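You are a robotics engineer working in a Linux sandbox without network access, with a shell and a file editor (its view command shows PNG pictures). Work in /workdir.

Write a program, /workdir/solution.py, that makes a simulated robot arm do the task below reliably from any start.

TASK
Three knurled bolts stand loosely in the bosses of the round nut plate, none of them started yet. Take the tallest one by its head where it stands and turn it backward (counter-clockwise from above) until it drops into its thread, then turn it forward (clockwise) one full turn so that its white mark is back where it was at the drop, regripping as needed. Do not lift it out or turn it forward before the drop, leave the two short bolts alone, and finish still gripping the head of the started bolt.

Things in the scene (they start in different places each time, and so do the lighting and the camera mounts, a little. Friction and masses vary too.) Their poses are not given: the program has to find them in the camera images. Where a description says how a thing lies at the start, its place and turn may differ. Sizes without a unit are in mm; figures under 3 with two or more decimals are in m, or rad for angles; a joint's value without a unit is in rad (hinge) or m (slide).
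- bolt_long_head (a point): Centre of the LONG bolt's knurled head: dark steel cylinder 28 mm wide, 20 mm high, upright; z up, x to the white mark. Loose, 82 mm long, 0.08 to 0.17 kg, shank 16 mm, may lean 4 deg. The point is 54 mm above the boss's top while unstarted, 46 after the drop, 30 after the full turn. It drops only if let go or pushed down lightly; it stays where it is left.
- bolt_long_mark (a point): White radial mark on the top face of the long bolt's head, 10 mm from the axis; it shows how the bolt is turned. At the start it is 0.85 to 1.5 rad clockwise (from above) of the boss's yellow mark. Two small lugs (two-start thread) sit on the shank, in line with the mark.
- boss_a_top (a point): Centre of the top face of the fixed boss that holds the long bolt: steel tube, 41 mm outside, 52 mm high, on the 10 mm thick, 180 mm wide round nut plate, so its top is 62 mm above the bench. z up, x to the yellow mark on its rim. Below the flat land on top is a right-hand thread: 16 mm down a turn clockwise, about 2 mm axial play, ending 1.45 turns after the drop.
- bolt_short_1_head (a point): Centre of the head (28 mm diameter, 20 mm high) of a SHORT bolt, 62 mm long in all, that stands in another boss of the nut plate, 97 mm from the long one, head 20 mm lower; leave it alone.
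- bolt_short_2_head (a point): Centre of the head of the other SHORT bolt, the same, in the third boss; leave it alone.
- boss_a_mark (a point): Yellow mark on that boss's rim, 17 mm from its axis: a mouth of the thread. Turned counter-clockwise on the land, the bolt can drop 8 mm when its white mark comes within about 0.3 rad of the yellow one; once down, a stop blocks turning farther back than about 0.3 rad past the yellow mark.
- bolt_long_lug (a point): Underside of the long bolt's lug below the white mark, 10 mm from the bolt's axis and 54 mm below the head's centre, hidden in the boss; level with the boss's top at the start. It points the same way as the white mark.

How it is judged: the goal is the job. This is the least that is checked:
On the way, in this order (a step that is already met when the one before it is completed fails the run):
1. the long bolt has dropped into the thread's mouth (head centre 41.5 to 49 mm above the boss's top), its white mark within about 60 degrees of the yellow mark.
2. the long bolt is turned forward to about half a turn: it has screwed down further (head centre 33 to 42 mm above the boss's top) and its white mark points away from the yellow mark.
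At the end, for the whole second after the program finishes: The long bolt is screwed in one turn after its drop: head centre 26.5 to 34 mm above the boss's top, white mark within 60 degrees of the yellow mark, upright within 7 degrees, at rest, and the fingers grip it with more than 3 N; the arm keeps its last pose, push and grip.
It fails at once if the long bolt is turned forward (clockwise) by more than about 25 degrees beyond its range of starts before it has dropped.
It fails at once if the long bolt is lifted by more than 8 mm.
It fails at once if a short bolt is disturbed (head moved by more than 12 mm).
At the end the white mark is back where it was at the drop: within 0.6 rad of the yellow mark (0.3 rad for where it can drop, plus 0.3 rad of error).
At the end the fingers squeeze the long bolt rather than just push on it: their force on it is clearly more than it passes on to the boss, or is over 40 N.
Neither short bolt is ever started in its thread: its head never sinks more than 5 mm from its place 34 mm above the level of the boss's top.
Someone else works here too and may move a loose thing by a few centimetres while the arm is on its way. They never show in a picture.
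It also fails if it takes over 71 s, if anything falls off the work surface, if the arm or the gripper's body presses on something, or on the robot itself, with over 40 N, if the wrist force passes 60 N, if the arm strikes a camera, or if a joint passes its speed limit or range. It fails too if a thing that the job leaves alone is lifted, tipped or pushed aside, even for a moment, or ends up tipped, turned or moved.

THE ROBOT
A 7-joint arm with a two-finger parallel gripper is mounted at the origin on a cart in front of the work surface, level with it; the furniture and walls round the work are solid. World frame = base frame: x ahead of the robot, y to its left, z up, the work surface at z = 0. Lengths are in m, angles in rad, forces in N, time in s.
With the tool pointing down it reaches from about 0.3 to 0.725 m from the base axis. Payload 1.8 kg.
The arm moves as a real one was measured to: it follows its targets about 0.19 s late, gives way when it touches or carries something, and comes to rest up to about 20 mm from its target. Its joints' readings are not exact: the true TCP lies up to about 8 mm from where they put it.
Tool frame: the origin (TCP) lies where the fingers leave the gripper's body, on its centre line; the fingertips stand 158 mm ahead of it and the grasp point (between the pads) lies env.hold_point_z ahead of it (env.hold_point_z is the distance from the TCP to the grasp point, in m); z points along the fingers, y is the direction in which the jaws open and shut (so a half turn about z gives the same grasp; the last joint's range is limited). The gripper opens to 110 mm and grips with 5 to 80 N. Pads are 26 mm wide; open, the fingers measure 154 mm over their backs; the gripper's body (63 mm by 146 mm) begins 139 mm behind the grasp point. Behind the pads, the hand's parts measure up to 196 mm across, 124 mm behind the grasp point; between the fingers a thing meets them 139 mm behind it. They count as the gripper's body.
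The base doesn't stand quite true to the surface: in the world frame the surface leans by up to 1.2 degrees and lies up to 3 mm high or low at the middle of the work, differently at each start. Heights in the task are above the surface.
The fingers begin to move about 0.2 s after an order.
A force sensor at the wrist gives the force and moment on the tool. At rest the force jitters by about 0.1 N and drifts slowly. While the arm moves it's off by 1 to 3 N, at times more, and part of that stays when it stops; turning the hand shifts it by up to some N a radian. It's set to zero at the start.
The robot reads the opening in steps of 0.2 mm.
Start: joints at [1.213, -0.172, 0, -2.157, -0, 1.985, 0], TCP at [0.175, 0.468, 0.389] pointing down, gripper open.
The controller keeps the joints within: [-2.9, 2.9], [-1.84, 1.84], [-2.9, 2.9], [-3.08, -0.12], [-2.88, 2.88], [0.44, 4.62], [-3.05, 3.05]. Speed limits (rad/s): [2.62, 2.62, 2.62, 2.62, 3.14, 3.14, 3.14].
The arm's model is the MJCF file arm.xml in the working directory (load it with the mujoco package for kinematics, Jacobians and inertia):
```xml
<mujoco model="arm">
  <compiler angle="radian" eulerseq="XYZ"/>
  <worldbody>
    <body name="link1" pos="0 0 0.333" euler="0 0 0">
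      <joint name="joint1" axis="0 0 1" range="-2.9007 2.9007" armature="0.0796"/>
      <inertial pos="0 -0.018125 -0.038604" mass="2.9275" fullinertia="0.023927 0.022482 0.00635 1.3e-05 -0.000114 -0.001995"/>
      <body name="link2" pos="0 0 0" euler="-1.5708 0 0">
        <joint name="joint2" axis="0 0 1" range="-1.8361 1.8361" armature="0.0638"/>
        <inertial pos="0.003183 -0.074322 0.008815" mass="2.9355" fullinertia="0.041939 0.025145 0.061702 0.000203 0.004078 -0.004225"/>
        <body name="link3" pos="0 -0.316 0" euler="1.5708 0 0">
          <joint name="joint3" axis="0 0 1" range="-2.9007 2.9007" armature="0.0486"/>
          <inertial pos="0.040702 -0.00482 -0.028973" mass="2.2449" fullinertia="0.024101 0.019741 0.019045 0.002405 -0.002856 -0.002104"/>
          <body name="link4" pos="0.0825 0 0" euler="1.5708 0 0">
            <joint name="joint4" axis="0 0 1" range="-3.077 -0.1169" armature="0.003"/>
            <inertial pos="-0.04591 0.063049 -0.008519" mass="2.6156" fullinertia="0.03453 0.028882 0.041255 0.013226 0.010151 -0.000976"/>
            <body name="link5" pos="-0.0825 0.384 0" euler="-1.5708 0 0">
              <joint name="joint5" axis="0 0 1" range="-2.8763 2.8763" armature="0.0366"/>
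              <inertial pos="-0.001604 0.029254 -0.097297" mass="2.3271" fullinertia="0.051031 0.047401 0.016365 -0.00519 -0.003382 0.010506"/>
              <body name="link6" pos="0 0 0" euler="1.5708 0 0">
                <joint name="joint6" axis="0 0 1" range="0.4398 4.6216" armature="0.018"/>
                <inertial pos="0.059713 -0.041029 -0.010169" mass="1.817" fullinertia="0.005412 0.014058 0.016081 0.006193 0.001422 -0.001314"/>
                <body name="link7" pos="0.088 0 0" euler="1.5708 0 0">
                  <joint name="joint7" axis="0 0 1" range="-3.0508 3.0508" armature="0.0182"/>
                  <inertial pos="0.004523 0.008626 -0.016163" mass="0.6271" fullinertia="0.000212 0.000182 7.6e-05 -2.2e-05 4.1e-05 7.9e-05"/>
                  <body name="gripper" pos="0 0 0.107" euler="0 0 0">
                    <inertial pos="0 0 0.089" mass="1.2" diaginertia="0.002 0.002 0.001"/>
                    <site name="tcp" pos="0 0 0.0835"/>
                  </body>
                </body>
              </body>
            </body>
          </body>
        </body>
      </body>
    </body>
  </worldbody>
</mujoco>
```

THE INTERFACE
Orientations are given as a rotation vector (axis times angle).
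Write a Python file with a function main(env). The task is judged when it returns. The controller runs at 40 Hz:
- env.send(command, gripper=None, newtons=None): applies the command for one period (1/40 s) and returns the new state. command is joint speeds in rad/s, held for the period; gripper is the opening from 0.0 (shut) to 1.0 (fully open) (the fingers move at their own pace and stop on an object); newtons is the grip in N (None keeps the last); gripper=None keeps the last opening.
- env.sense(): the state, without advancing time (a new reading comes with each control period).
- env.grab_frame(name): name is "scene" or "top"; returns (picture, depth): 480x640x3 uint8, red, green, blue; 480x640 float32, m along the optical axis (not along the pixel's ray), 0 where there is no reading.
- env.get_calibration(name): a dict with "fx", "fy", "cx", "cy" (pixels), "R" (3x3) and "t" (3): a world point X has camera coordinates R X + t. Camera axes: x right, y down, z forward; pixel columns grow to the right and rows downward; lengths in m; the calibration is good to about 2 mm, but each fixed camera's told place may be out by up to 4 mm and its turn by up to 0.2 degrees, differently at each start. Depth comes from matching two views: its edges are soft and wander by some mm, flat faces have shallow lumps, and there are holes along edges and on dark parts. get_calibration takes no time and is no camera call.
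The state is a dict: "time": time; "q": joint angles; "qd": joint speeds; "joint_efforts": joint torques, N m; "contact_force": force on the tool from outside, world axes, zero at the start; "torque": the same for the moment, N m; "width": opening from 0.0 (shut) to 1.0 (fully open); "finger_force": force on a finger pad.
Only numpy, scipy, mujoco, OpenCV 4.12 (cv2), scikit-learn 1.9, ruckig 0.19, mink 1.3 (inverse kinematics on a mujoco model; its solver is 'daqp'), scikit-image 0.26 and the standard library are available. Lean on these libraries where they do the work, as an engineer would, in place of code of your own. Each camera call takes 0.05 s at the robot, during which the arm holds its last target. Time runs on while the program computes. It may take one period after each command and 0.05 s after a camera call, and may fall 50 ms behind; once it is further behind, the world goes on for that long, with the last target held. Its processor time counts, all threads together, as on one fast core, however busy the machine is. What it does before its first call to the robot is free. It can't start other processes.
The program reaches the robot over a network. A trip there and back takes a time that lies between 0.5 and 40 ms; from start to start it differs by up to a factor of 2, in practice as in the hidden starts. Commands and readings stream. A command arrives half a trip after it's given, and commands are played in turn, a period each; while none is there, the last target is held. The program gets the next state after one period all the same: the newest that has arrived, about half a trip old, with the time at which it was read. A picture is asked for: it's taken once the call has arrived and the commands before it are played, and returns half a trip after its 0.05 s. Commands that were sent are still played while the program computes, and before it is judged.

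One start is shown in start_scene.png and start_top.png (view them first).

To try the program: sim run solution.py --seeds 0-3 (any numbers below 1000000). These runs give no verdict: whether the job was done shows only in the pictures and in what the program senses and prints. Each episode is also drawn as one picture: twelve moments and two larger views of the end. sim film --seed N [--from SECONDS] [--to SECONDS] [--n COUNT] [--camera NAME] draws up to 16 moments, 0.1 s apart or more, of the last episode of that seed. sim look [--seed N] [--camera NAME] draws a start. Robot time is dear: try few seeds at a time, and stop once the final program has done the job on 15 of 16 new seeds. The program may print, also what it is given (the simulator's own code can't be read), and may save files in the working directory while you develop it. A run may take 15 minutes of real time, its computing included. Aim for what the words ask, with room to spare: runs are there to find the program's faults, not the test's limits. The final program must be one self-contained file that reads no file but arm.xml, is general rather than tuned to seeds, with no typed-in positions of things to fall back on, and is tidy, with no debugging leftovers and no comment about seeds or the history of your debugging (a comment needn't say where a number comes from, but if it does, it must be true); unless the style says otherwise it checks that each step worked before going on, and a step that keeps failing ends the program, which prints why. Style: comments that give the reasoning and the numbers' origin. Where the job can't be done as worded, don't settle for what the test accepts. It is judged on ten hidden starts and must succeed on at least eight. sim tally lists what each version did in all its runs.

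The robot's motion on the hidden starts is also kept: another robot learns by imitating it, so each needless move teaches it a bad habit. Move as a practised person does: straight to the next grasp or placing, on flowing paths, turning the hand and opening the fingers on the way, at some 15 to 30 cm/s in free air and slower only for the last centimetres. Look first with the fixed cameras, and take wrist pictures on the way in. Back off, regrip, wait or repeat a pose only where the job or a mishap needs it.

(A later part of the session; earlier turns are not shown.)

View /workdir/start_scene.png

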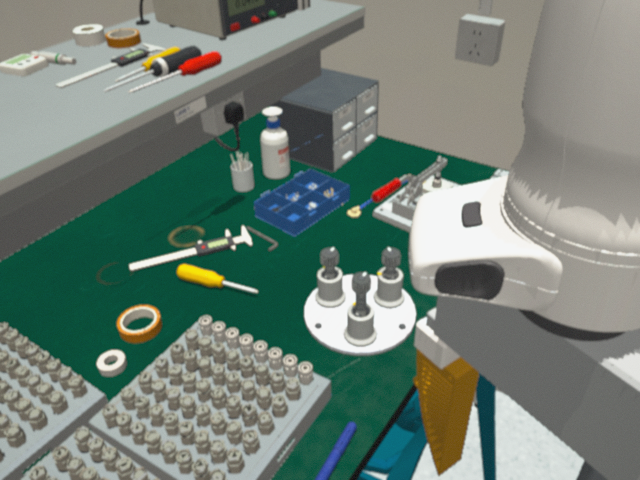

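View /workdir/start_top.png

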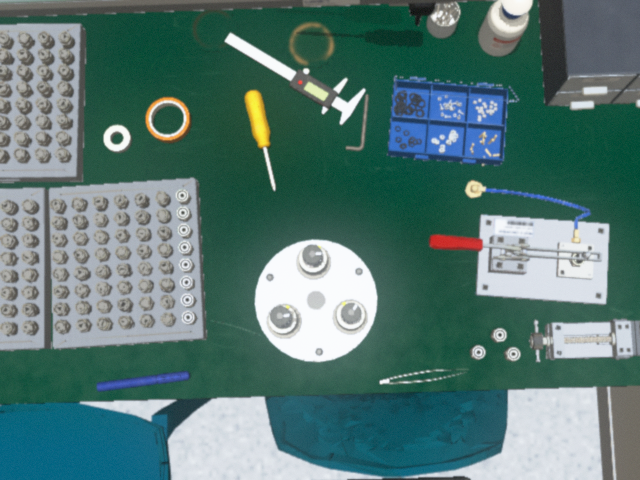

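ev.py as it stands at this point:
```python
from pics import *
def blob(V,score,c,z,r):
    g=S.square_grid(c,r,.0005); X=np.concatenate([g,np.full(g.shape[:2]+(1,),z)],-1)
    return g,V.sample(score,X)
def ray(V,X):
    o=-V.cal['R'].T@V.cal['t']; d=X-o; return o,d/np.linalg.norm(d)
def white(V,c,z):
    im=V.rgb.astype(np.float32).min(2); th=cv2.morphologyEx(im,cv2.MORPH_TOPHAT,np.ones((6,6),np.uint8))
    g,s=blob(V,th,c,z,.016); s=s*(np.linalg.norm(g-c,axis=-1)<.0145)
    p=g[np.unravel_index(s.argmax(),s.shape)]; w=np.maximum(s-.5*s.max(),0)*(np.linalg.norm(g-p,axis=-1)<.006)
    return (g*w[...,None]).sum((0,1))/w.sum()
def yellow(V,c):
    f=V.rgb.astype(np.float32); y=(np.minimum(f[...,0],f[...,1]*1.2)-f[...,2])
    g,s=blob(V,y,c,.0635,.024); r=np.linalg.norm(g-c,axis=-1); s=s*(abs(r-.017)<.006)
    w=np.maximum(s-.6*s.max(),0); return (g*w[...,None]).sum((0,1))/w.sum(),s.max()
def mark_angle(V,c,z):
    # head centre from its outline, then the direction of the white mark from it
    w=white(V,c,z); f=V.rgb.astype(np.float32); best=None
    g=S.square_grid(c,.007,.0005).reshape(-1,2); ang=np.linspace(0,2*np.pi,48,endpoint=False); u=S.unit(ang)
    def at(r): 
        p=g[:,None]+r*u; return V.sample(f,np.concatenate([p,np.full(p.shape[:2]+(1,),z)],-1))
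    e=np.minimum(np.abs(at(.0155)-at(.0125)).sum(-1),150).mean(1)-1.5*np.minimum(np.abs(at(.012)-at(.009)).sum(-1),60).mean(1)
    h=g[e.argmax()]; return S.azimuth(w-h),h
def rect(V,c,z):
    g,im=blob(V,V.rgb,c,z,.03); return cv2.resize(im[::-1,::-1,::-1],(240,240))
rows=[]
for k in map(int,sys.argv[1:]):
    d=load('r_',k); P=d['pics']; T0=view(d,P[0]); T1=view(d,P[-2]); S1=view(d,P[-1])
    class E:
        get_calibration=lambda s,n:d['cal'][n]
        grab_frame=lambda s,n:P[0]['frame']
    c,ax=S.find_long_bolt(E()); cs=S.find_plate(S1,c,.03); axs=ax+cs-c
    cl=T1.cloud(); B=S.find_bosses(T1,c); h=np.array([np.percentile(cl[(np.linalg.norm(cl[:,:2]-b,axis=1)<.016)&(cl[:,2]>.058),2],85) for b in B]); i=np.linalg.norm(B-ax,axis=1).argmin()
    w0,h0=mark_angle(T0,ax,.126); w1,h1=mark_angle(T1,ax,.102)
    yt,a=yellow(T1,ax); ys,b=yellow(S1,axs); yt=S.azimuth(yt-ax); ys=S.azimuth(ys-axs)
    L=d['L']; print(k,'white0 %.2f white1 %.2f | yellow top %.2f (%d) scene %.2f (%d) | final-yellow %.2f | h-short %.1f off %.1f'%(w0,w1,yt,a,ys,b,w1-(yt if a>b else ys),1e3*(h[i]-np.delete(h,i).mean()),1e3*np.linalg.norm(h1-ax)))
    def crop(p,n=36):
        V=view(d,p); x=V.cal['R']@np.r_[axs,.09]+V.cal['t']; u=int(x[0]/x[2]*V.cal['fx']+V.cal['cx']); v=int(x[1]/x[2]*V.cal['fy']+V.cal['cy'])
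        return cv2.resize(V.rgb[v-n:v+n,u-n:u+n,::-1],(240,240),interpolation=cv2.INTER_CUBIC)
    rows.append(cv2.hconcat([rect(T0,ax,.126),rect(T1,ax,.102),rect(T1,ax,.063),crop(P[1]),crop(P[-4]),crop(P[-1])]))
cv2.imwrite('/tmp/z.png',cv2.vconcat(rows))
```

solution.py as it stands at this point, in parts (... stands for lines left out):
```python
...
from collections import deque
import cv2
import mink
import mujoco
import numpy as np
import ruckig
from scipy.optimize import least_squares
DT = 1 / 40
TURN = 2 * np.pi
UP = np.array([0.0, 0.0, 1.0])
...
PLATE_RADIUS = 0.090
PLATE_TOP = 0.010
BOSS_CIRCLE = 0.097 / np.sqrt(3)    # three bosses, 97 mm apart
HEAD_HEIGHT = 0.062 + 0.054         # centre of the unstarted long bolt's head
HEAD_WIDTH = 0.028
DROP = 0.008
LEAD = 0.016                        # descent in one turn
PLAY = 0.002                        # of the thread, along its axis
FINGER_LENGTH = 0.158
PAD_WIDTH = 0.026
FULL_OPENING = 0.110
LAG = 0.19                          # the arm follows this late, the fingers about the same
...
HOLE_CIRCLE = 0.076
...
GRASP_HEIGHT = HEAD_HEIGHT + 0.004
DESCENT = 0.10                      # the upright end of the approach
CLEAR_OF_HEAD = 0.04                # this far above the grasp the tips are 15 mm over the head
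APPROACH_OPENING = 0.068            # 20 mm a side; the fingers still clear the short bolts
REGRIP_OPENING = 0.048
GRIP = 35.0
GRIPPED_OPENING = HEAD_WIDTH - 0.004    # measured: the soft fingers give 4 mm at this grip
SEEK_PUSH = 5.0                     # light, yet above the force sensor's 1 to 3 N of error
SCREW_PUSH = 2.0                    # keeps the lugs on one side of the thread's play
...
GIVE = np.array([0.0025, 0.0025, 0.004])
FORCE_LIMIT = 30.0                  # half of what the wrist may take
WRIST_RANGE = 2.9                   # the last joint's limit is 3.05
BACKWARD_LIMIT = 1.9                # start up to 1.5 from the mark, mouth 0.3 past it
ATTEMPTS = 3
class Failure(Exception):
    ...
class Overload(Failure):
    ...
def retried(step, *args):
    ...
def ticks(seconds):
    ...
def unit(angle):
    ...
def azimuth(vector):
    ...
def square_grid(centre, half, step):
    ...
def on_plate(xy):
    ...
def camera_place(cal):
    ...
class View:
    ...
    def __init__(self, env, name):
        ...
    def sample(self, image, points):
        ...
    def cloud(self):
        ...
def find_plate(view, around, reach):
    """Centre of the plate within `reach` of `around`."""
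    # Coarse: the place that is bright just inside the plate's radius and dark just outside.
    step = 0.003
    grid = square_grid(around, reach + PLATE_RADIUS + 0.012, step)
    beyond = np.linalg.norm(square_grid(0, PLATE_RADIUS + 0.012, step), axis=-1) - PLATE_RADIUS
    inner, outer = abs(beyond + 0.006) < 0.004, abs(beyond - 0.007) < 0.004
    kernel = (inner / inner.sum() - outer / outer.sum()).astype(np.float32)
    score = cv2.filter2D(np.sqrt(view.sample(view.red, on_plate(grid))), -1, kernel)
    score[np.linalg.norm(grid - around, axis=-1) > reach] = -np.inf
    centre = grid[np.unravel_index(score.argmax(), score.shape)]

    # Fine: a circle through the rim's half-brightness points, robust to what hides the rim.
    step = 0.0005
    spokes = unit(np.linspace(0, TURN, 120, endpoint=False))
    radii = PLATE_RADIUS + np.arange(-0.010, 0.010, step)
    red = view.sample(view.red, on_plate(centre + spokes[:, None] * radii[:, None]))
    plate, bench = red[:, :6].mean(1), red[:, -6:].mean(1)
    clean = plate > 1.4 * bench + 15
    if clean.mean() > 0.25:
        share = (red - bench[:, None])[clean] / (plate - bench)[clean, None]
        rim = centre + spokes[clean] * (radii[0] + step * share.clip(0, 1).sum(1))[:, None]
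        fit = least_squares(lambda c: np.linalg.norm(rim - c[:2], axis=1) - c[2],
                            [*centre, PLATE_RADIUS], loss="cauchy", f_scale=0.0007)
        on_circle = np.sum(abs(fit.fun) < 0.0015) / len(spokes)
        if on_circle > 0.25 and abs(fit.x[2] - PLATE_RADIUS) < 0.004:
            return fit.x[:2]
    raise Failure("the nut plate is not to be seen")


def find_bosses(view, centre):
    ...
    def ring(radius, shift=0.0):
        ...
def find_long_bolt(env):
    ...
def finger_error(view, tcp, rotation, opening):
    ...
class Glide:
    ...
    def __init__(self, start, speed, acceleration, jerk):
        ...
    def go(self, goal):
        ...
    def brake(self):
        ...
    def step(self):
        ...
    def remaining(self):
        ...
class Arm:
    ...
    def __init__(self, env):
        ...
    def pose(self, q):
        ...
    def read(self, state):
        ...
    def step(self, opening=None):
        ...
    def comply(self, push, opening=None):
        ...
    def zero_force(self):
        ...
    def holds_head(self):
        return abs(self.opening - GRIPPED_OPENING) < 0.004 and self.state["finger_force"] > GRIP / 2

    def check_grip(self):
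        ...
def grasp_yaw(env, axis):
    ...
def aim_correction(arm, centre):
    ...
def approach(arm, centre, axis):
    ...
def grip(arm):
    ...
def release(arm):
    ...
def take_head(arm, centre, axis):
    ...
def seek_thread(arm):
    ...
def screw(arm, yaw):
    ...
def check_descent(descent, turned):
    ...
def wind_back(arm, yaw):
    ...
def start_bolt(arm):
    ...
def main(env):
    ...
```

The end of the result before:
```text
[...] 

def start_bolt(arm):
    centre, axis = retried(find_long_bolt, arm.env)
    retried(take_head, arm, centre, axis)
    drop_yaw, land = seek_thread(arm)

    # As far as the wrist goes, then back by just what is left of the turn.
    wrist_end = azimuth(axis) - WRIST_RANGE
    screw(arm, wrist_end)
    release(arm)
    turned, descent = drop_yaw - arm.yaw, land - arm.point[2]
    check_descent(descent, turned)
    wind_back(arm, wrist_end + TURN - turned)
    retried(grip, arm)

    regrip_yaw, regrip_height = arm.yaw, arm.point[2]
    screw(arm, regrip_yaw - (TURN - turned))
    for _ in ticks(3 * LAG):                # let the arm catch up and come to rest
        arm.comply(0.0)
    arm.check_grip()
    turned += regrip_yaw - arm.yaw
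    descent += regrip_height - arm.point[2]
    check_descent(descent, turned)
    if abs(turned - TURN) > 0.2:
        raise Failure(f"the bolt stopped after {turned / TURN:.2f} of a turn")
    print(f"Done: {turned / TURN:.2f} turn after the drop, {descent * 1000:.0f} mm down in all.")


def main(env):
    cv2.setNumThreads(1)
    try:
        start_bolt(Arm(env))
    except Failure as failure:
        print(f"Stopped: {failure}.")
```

```bash
cd /workdir; sed -i 's/abs(fit.x\[2\] - PLATE_RADIUS) < 0.004/abs(fit.x[2] - PLATE_RADIUS) < 0.005/' solution.py
python - <<'E'
s=open('/workdir/solution.py').read()
s=s.replace('''        return abs(self.opening - GRIPPED_OPENING) < 0.004 and self.state["finger_force"] > GRIP / 2
''','''        return (abs(self.opening - GRIPPED_OPENING) < 0.004
                and self.state["finger_force"] > GRIP / 2)
''')
open('/workdir/solution.py','w').write(s)
E
sim run solution.py --seeds 13; cat solution.py devtail.py > dev.py; sim run dev.py --seeds 100-107 | grep -v -e drawn -e printed; python ev.py $(seq -8 -1); python margins.py 8
```

View /tmp/z.png

```text
seed 13: ran (15.55 s)
  peaks (forces smoothed over 0.04 s; joint_speed as a share of its limit): {'wrist_N': 5.7, 'joint_speed': 0.65}
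  printed:
    Done: 1.00 turn after the drop, 24 mm down in all.
seed 13 drawn, picture: /workdir/pics/film_33_13.png
1 run
seed 100: ran (19.56 s, 0.06 s of it while the program computed)
  peaks (forces smoothed over 0.04 s; joint_speed as a share of its limit): {'wrist_N': 4.81, 'joint_speed': 0.65}
    Done: 1.00 turn after the drop, 24 mm down in all.
    t_end 13.9083
seed 101: ran (19.34 s, 0.06 s of it while the program computed)
  peaks (forces smoothed over 0.04 s; joint_speed as a share of its limit): {'wrist_N': 7.03, 'joint_speed': 0.65}
    Done: 1.00 turn after the drop, 24 mm down in all.
    t_end 14.2333
seed 102: ran (20.15 s, 0.07 s of it while the program computed)
  peaks (forces smoothed over 0.04 s; joint_speed as a share of its limit): {'wrist_N': 7.55, 'joint_speed': 0.65}
    Done: 1.00 turn after the drop, 24 mm down in all.
    t_end 14.4167
seed 103: ran (20.51 s, 0.05 s of it while the program computed)
  peaks (forces smoothed over 0.04 s; joint_speed as a share of its limit): {'wrist_N': 7.39, 'joint_speed': 0.65}
    Done: 1.00 turn after the drop, 22 mm down in all.
    t_end 14.875
seed 104: ran (19.53 s, 0.05 s of it while the program computed)
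  peaks (forces smoothed over 0.04 s; joint_speed as a share of its limit): {'wrist_N': 6.89, 'joint_speed': 0.65}
    Done: 1.00 turn after the drop, 24 mm down in all.
    t_end 13.975
seed 105: ran (19.16 s)
  peaks (forces smoothed over 0.04 s; joint_speed as a share of its limit): {'wrist_N': 10.1, 'joint_speed': 0.65}
    Done: 1.00 turn after the drop, 24 mm down in all.
    t_end 14.075
seed 106: ran (20.01 s, 0.05 s of it while the program computed)
  peaks (forces smoothed over 0.04 s; joint_speed as a share of its limit): {'wrist_N': 6.08, 'joint_speed': 0.65}
    Done: 1.00 turn after the drop, 23 mm down in all.
    t_end 14.325
seed 107: ran (19.72 s, 0.07 s of it while the program computed)
  peaks (forces smoothed over 0.04 s; joint_speed as a share of its limit): {'wrist_N': 5.15, 'joint_speed': 0.66}
    Done: 1.00 turn after the drop, 24 mm down in all.
    t_end 14.3167
8 run
-8 white0 -1.00 white1 -0.40 | yellow top -2.54 (4) scene -0.12 (164) | final-yellow -0.28 | h-short -1.9 off 8.2
-7 white0 -1.44 white1 -0.29 | yellow top -0.39 (100) scene -0.34 (31) | final-yellow 0.10 | h-short -2.6 off 1.1
-6 white0 -0.59 white1 0.49 | yellow top 0.91 (82) scene 0.78 (149) | final-yellow -0.29 | h-short 1.8 off 7.1
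-5 white0 -0.99 white1 -0.39 | yellow top 1.96 (14) scene -0.32 (141) | final-yellow -0.07 | h-short -5.5 off 2.2
-4 white0 -1.79 white1 -0.92 | yellow top -0.80 (134) scene nan (0) | final-yellow -0.12 | h-short -3.6 off 2.5
-3 white0 -0.96 white1 -0.29 | yellow top 0.07 (107) scene -0.10 (159) | final-yellow -0.18 | h-short -3.3 off 2.1
-2 white0 -0.24 white1 0.37 | yellow top 1.03 (152) scene 1.03 (121) | final-yellow -0.66 | h-short -3.7 off 6.0
-1 white0 -1.68 white1 -0.42 | yellow top -0.51 (105) scene -0.24 (1) | final-yellow 0.10 | h-short -6.3 off 1.6
dark 101 | gap 19.8 n 336 | clean 0.82 circ 0.62 R 91.6 plate 152 bench 20 | rows 95 w 24.5 rgb [99, 73, 24] | shift 9 Mz -0.05 q7 2.91
dark 91 | gap 22.1 n 354 | clean 0.85 circ 0.80 R 90.9 plate 130 bench 16 | rows 98 w 25.5 rgb [120, 89, 29] | shift 9 Mz -0.08 q7 2.90
dark 95 | gap 20.0 n 177 | clean 0.86 circ 0.59 R 91.3 plate 136 bench 15 | rows 90 w 23.5 rgb [99, 74, 23] | shift 9 Mz -0.10 q7 2.89
dark 76 | gap 18.5 n 230 | clean 0.89 circ 0.71 R 91.6 plate 155 bench 13 | rows 85 w 23.0 rgb [97, 71, 23] | shift 5 Mz -0.04 q7 2.92
dark 111 | gap 16.8 n 295 | clean 0.84 circ 0.67 R 91.4 plate 141 bench 21 | rows 95 w 25.0 rgb [128, 94, 28] | shift 5 Mz -0.11 q7 2.90
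dark 83 | gap 19.3 n 333 | clean 0.84 circ 0.69 R 92.5 plate 124 bench 47 | rows 81 w 25.0 rgb [100, 75, 29] | shift 14 Mz -0.07 q7 2.89
dark 97 | gap 16.4 n 286 | clean 0.86 circ 0.62 R 92.2 plate 181 bench 22 | rows 92 w 23.5 rgb [118, 85, 23] | shift 6 Mz -0.04 q7 2.91
dark 93 | gap 19.2 n 331 | clean 0.79 circ 0.63 R 91.4 plate 169 bench 21 | rows 89 w 26.5 rgb [133, 96, 25] | shift 6 Mz -0.05 q7 2.91
/workdir/ev.py:15: RuntimeWarning: invalid value encountered in divide
  w=np.maximum(s-.6*s.max(),0); return (g*w[...,None]).sum((0,1))/w.sum(),s.max()
```

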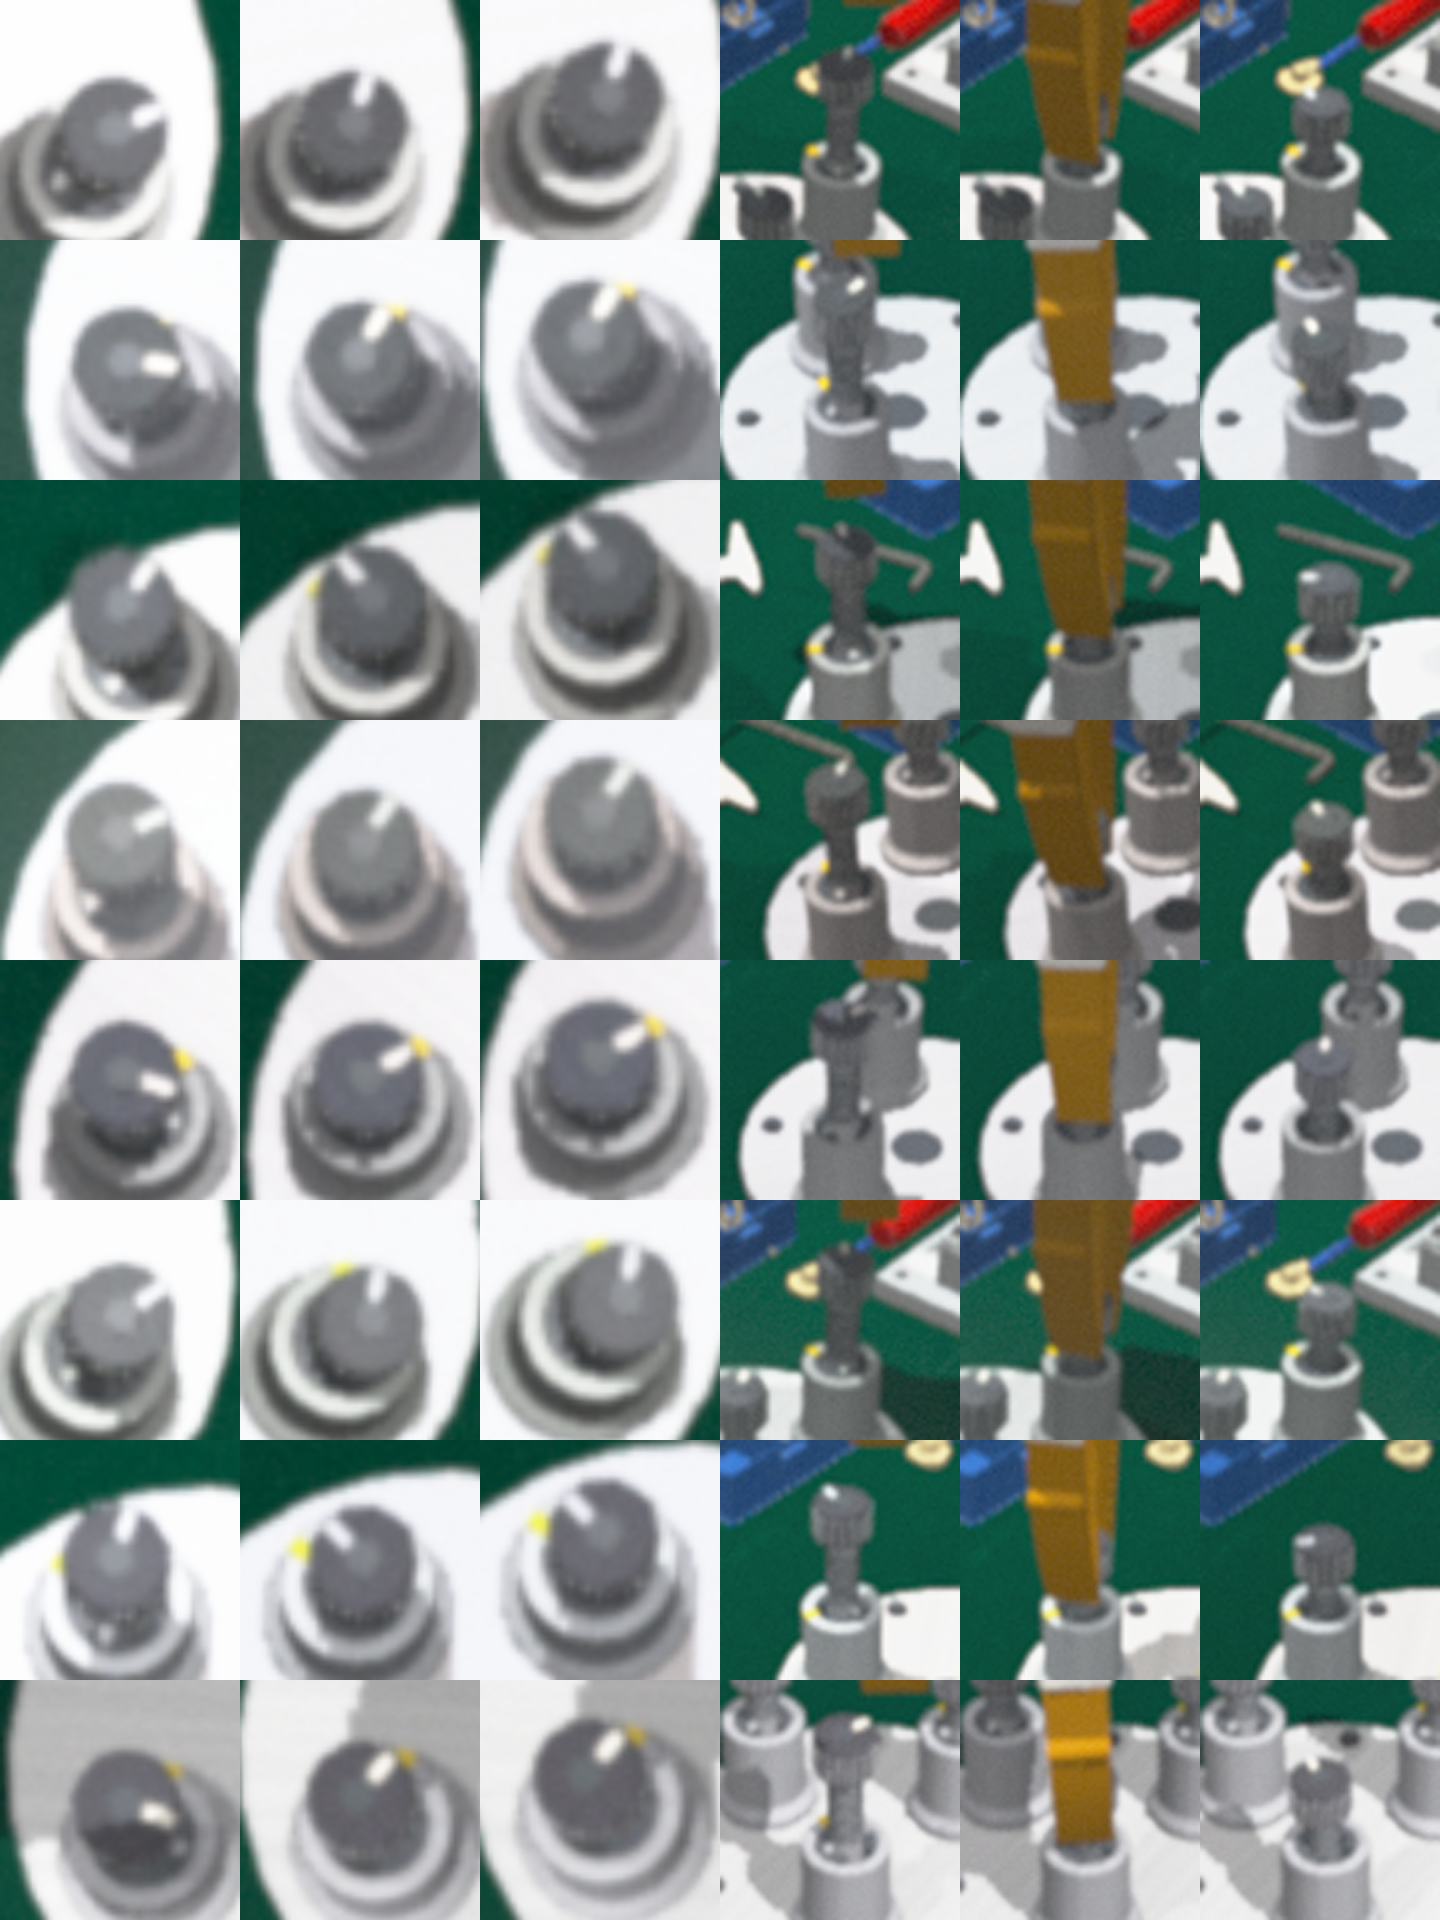

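```bash
cd /workdir; python - <<'E'
s=open('ev.py').read()
a=s.index('def mark_angle'); b=s.index('def rect(')
s=s[:a]+'''def mark_angle(V,c,z):
    # the mark is a radial bar: its long axis gives the angle wherever the head leans
    w=white(V,c,z); th=cv2.morphologyEx(V.rgb.astype(np.float32).min(2),cv2.MORPH_TOPHAT,np.ones((6,6),np.uint8))
    g,s=blob(V,th,w,z,.006); m=np.maximum(s-.55*s.max(),0)*(np.linalg.norm(g-w,axis=-1)<.0045)
    p=g.reshape(-1,2); m=m.ravel(); u=np.linalg.eigh(np.cov(p.T,aweights=m))[1][:,1]; u*=np.sign(u@(w-c))
    return S.azimuth(u),w-.01*u
'''+s[b:]
s=s.replace("    def crop(","""    H=L['tag']=='hold'; T0b=[white(T0,b,.106)-white(T1,b,.106) for b in np.delete(B,i,0)]
    print('      last second: moved %.2f mm, turned %.3f, pad %.0f N, |F| %.1f N; short marks moved'%(1e3*np.ptp(L['p'][H],axis=0).max(),np.ptp(L['yaw'][H]),L['finger_force'][H].min(),np.linalg.norm(L['contact_force'][H].mean(0))),(1e3*np.linalg.norm(T0b,axis=1)).round(1),'rise %.1f'%(1e3*(L['p'][L['tag']=='seek_thread'][:,2]-L['p'][L['tag']=='seek_thread'][0,2]).max()))
    def crop(""")
open('ev.py','w').write(s)
E
python ev.py $(seq -8 -1) 2>/dev/null; sim run dev.py --seeds 108-115 | grep -v -e drawn -e printed; python ev.py $(seq -8 -1) 2>/dev/null; python margins.py 8
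```

View /tmp/z.png

View /workdir/pics/film_33_13.png

```text
-8 white0 -0.97 white1 -0.17 | yellow top -2.54 (4) scene -0.12 (164) | final-yellow -0.05 | h-short -1.9 off 3.8
      last second: moved 0.09 mm, turned 0.001, pad 35 N, |F| 0.7 N; short marks moved [0.6 0.2] rise 0.0
-7 white0 -1.70 white1 -0.62 | yellow top -0.39 (100) scene -0.34 (31) | final-yellow -0.23 | h-short -2.6 off 2.2
      last second: moved 0.09 mm, turned 0.001, pad 35 N, |F| 1.0 N; short marks moved [0.2 0.1] rise 0.0
-6 white0 -0.62 white1 0.68 | yellow top 0.91 (82) scene 0.78 (149) | final-yellow -0.10 | h-short 1.8 off 3.5
      last second: moved 0.09 mm, turned 0.000, pad 35 N, |F| 0.9 N; short marks moved [0.1 0.2] rise 0.1
-5 white0 -1.04 white1 -0.35 | yellow top 1.96 (14) scene -0.32 (141) | final-yellow -0.03 | h-short -5.5 off 3.8
      last second: moved 0.10 mm, turned 0.000, pad 35 N, |F| 1.4 N; short marks moved [0.  0.1] rise 0.0
-4 white0 -1.93 white1 -1.03 | yellow top -0.80 (134) scene nan (0) | final-yellow -0.23 | h-short -3.6 off 0.7
      last second: moved 0.10 mm, turned 0.001, pad 35 N, |F| 1.1 N; short marks moved [0.1 0.1] rise 0.0
-3 white0 -0.74 white1 -0.26 | yellow top 0.07 (107) scene -0.10 (159) | final-yellow -0.16 | h-short -3.3 off 2.7
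      last second: moved 0.09 mm, turned 0.000, pad 35 N, |F| 0.5 N; short marks moved [0. 0.] rise 0.0
-2 white0 -0.35 white1 0.75 | yellow top 1.03 (152) scene 1.03 (121) | final-yellow -0.28 | h-short -3.7 off 3.1
      last second: moved 0.08 mm, turned 0.000, pad 35 N, |F| 1.3 N; short marks moved [0.3 0.2] rise 0.0
-1 white0 -1.71 white1 -0.71 | yellow top -0.51 (105) scene -0.24 (1) | final-yellow -0.19 | h-short -6.3 off 1.3
      last second: moved 0.11 mm, turned 0.000, pad 35 N, |F| 0.6 N; short marks moved [0. 0.] rise 0.0
seed 108: ran (19.26 s)
  peaks (forces smoothed over 0.04 s; joint_speed as a share of its limit): {'wrist_N': 6.01, 'joint_speed': 0.66}
    Done: 1.00 turn after the drop, 24 mm down in all.
    t_end 13.85
seed 109: ran (19.38 s, 0.05 s of it while the program computed)
  peaks (forces smoothed over 0.04 s; joint_speed as a share of its limit): {'wrist_N': 5.89, 'joint_speed': 0.66}
    Done: 1.00 turn after the drop, 24 mm down in all.
    t_end 14.15
seed 110: ran (19.38 s, 0.06 s of it while the program computed)
  peaks (forces smoothed over 0.04 s; joint_speed as a share of its limit): {'wrist_N': 6.59, 'joint_speed': 0.65}
    Done: 1.00 turn after the drop, 23 mm down in all.
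    t_end 13.6583
seed 111: ran (19.11 s)
  peaks (forces smoothed over 0.04 s; joint_speed as a share of its limit): {'wrist_N': 5.21, 'joint_speed': 0.65}
    Done: 1.00 turn after the drop, 24 mm down in all.
    t_end 13.775
seed 112: ran (19.47 s)
  peaks (forces smoothed over 0.04 s; joint_speed as a share of its limit): {'wrist_N': 5.9, 'joint_speed': 0.65}
    Done: 1.00 turn after the drop, 22 mm down in all.
    t_end 13.825
seed 113: ran (19.06 s)
  peaks (forces smoothed over 0.04 s; joint_speed as a share of its limit): {'wrist_N': 5.25, 'joint_speed': 0.65}
    Done: 1.00 turn after the drop, 24 mm down in all.
    t_end 13.925
seed 114: ran (19.38 s)
  peaks (forces smoothed over 0.04 s; joint_speed as a share of its limit): {'wrist_N': 4.91, 'joint_speed': 0.65}
    Done: 1.00 turn after the drop, 23 mm down in all.
    t_end 13.65
seed 115: ran (19.62 s, 0.06 s of it while the program computed)
  peaks (forces smoothed over 0.04 s; joint_speed as a share of its limit): {'wrist_N': 10.28, 'joint_speed': 0.65}
    Done: 1.00 turn after the drop, 24 mm down in all.
    t_end 14.5333
8 run
-8 white0 -0.12 white1 0.65 | yellow top 0.84 (197) scene 0.47 (158) | final-yellow -0.19 | h-short -7.3 off 3.0
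      last second: moved 0.09 mm, turned 0.000, pad 35 N, |F| 0.5 N; short marks moved [0.1 0.1] rise 0.0
-7 white0 -0.89 white1 -0.10 | yellow top 0.25 (26) scene -0.03 (161) | final-yellow -0.07 | h-short 2.5 off 2.5
      last second: moved 0.09 mm, turned 0.000, pad 35 N, |F| 1.2 N; short marks moved [0.1 0. ] rise 0.0
-6 white0 -1.46 white1 -2.07 | yellow top -0.23 (2) scene -0.41 (138) | final-yellow -1.66 | h-short -5.3 off 13.0
      last second: moved 0.10 mm, turned 0.000, pad 35 N, |F| 1.7 N; short marks moved [0.1 0. ] rise 0.0
-5 white0 -0.44 white1 -0.02 | yellow top 0.14 (34) scene 0.07 (164) | final-yellow -0.08 | h-short -6.9 off 3.7
      last second: moved 0.09 mm, turned 0.000, pad 35 N, |F| 1.5 N; short marks moved [0.  0.3] rise 0.0
-4 white0 -1.04 white1 -0.35 | yellow top -0.19 (24) scene -0.29 (163) | final-yellow -0.06 | h-short -1.0 off 1.1
      last second: moved 0.07 mm, turned 0.001, pad 35 N, |F| 1.5 N; short marks moved [0.3 0.2] rise 0.0
-3 white0 -0.33 white1 0.22 | yellow top -1.82 (12) scene 0.37 (149) | final-yellow -0.15 | h-short -5.1 off 2.2
      last second: moved 0.10 mm, turned 0.001, pad 35 N, |F| 1.2 N; short marks moved [0.2 0.6] rise 0.0
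-2 white0 -0.43 white1 0.16 | yellow top 0.44 (74) scene 0.43 (155) | final-yellow -0.27 | h-short -6.5 off 2.6
      last second: moved 0.07 mm, turned 0.001, pad 35 N, |F| 0.7 N; short marks moved [0. 0.] rise 0.0
-1 white0 -0.82 white1 0.31 | yellow top 0.51 (115) scene 0.37 (113) | final-yellow -0.20 | h-short -3.9 off 1.7
      last second: moved 0.09 mm, turned 0.001, pad 35 N, |F| 1.6 N; short marks moved [0.2 0.1] rise 0.0
dark 95 | gap 14.6 n 318 | clean 0.79 circ 0.53 R 92.2 plate 164 bench 19 | rows 88 w 26.5 rgb [133, 94, 23] | shift 4 Mz -0.05 q7 2.91
dark 105 | gap 20.8 n 309 | clean 0.86 circ 0.72 R 92.2 plate 129 bench 22 | rows 92 w 24.5 rgb [110, 81, 23] | shift 6 Mz -0.07 q7 2.91
dark 103 | gap 19.0 n 303 | clean 0.80 circ 0.61 R 92.7 plate 129 bench 47 | rows 100 w 25.0 rgb [110, 81, 25] | shift 13 Mz -0.06 q7 2.92
dark 98 | gap 15.3 n 323 | clean 0.79 circ 0.53 R 91.8 plate 156 bench 20 | rows 98 w 26.5 rgb [147, 105, 24] | shift 8 Mz -0.08 q7 2.91
dark 69 | gap 18.9 n 226 | clean 0.84 circ 0.74 R 92.3 plate 137 bench 21 | rows 86 w 24.5 rgb [107, 80, 24] | shift 4 Mz -0.09 q7 2.90
dark 67 | gap 13.8 n 338 | clean 0.82 circ 0.62 R 91.0 plate 149 bench 15 | rows 99 w 24.5 rgb [124, 89, 22] | shift 15 Mz -0.05 q7 2.91
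dark 107 | gap 14.2 n 290 | clean 0.79 circ 0.62 R 90.9 plate 140 bench 52 | rows 90 w 26.0 rgb [112, 82, 26] | shift 1 Mz -0.07 q7 2.90
dark 87 | gap 20.2 n 369 | clean 0.84 circ 0.71 R 92.5 plate 190 bench 55 | rows 85 w 24.5 rgb [113, 86, 43] | shift 4 Mz -0.07 q7 2.92
```

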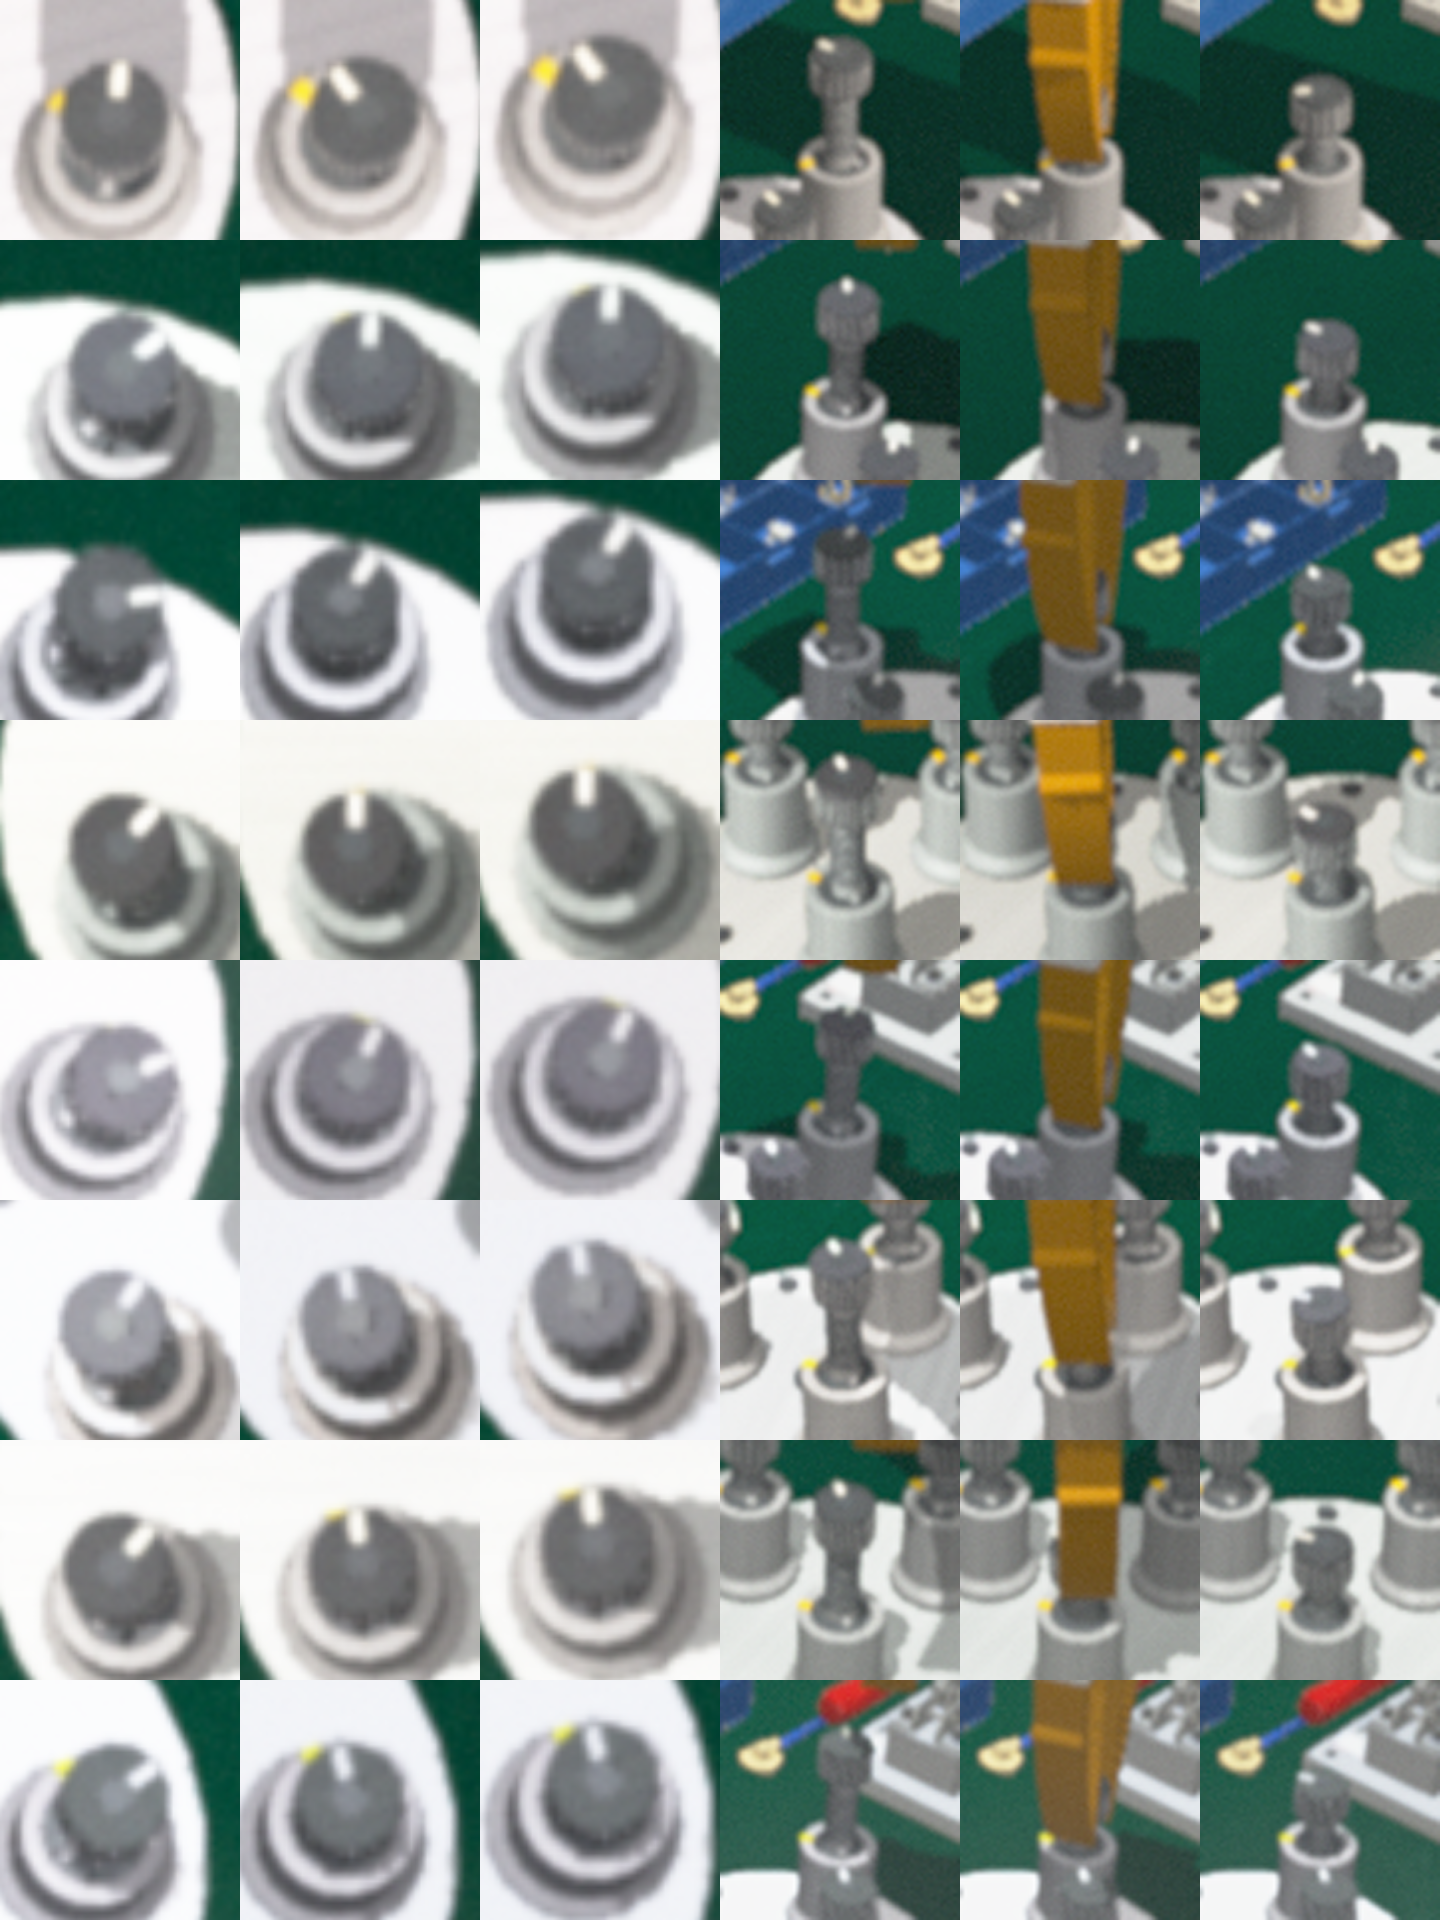

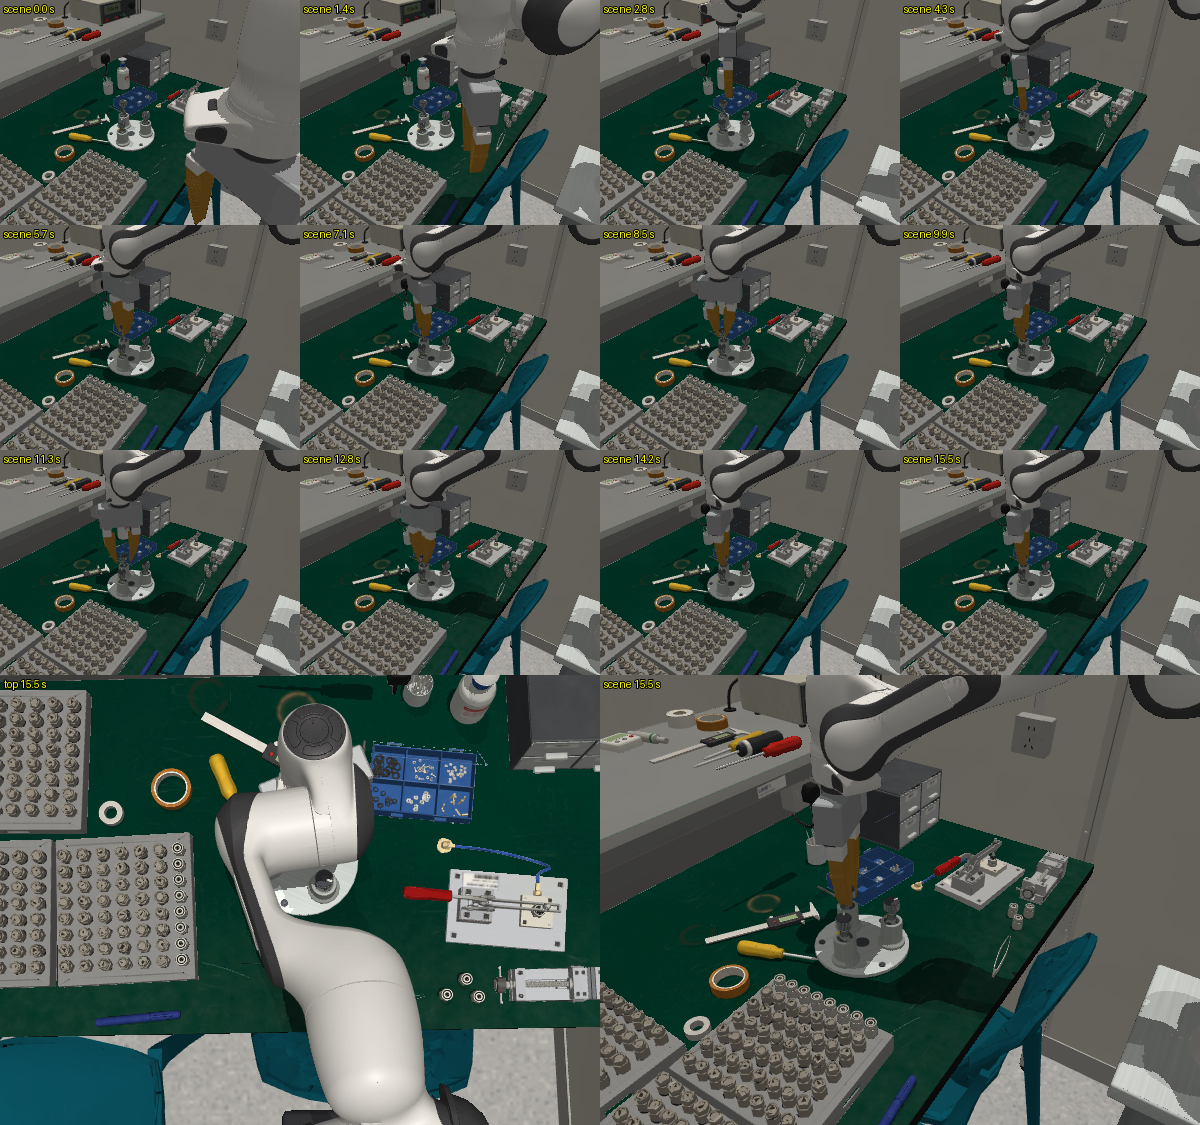

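```bash
cd /workdir; sim tally; head -n $(wc -l < solution.py) dev.py | cmp - solution.py && echo "tested code == solution.py"; grep -n -i -E "DBG|seed|pickle" solution.py; mkdir -p dev && mv capture.py load.py v?.py vis.py exp1*.py plot.py show.py pics.py ev.py fitarm.py t1.py margins.py dev*.py f_*.txt data dev/; rm -rf __pycache__; ls
```

```text
version 1, capture.py: 2 runs, on seeds 0-1; peak wrist force 0 N, highest fall 0 mm, largest shift of a thing to be left alone 0 mm
version 2, capture.py: 14 runs, on seeds 2-15; peak wrist force 0 N, highest fall 0 mm, largest shift of a thing to be left alone 0 mm
version 3, exp1.py: 2 runs, on seeds 0-1; peak wrist force 1 N, highest fall 0 mm, largest shift of a thing to be left alone 0 mm
version 4, dev.py: 1 runs, on seeds 1; peak wrist force 6 N, highest fall 0 mm, largest shift of a thing to be left alone 0 mm
version 5, dev.py: 3 runs, on seeds 0-2; peak wrist force 9 N, highest fall 0 mm, largest shift of a thing to be left alone 0 mm
version 6, dev.py: 6 runs, on seeds 1-6; peak wrist force 9 N, highest fall 0 mm, largest shift of a thing to be left alone 0 mm
version 7, dev_moved.py: 1 runs, on seeds 7; peak wrist force 8 N, highest fall 0 mm, largest shift of a thing to be left alone 0 mm
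version 8, dev_miss.py: 1 runs, on seeds 7; peak wrist force 5 N, highest fall 0 mm, largest shift of a thing to be left alone 0 mm
version 9, dev_off.py: 1 runs, on seeds 7; peak wrist force 9 N, highest fall 0 mm, largest shift of a thing to be left alone 0 mm
version 10, dev_stop.py: 1 runs, on seeds 7; peak wrist force 8 N, highest fall 0 mm, largest shift of a thing to be left alone 0 mm
version 11, solution.py as it stands: 1 runs, on seeds 13; peak wrist force 6 N, highest fall 0 mm, largest shift of a thing to be left alone 0 mm
version 12, dev.py: 16 runs, on seeds 100-115; peak wrist force 10 N, highest fall 0 mm, largest shift of a thing to be left alone 0 mm
tested code == solution.py
arm.xml
dev
pics
solution.py
start_scene.png
start_top.png
```

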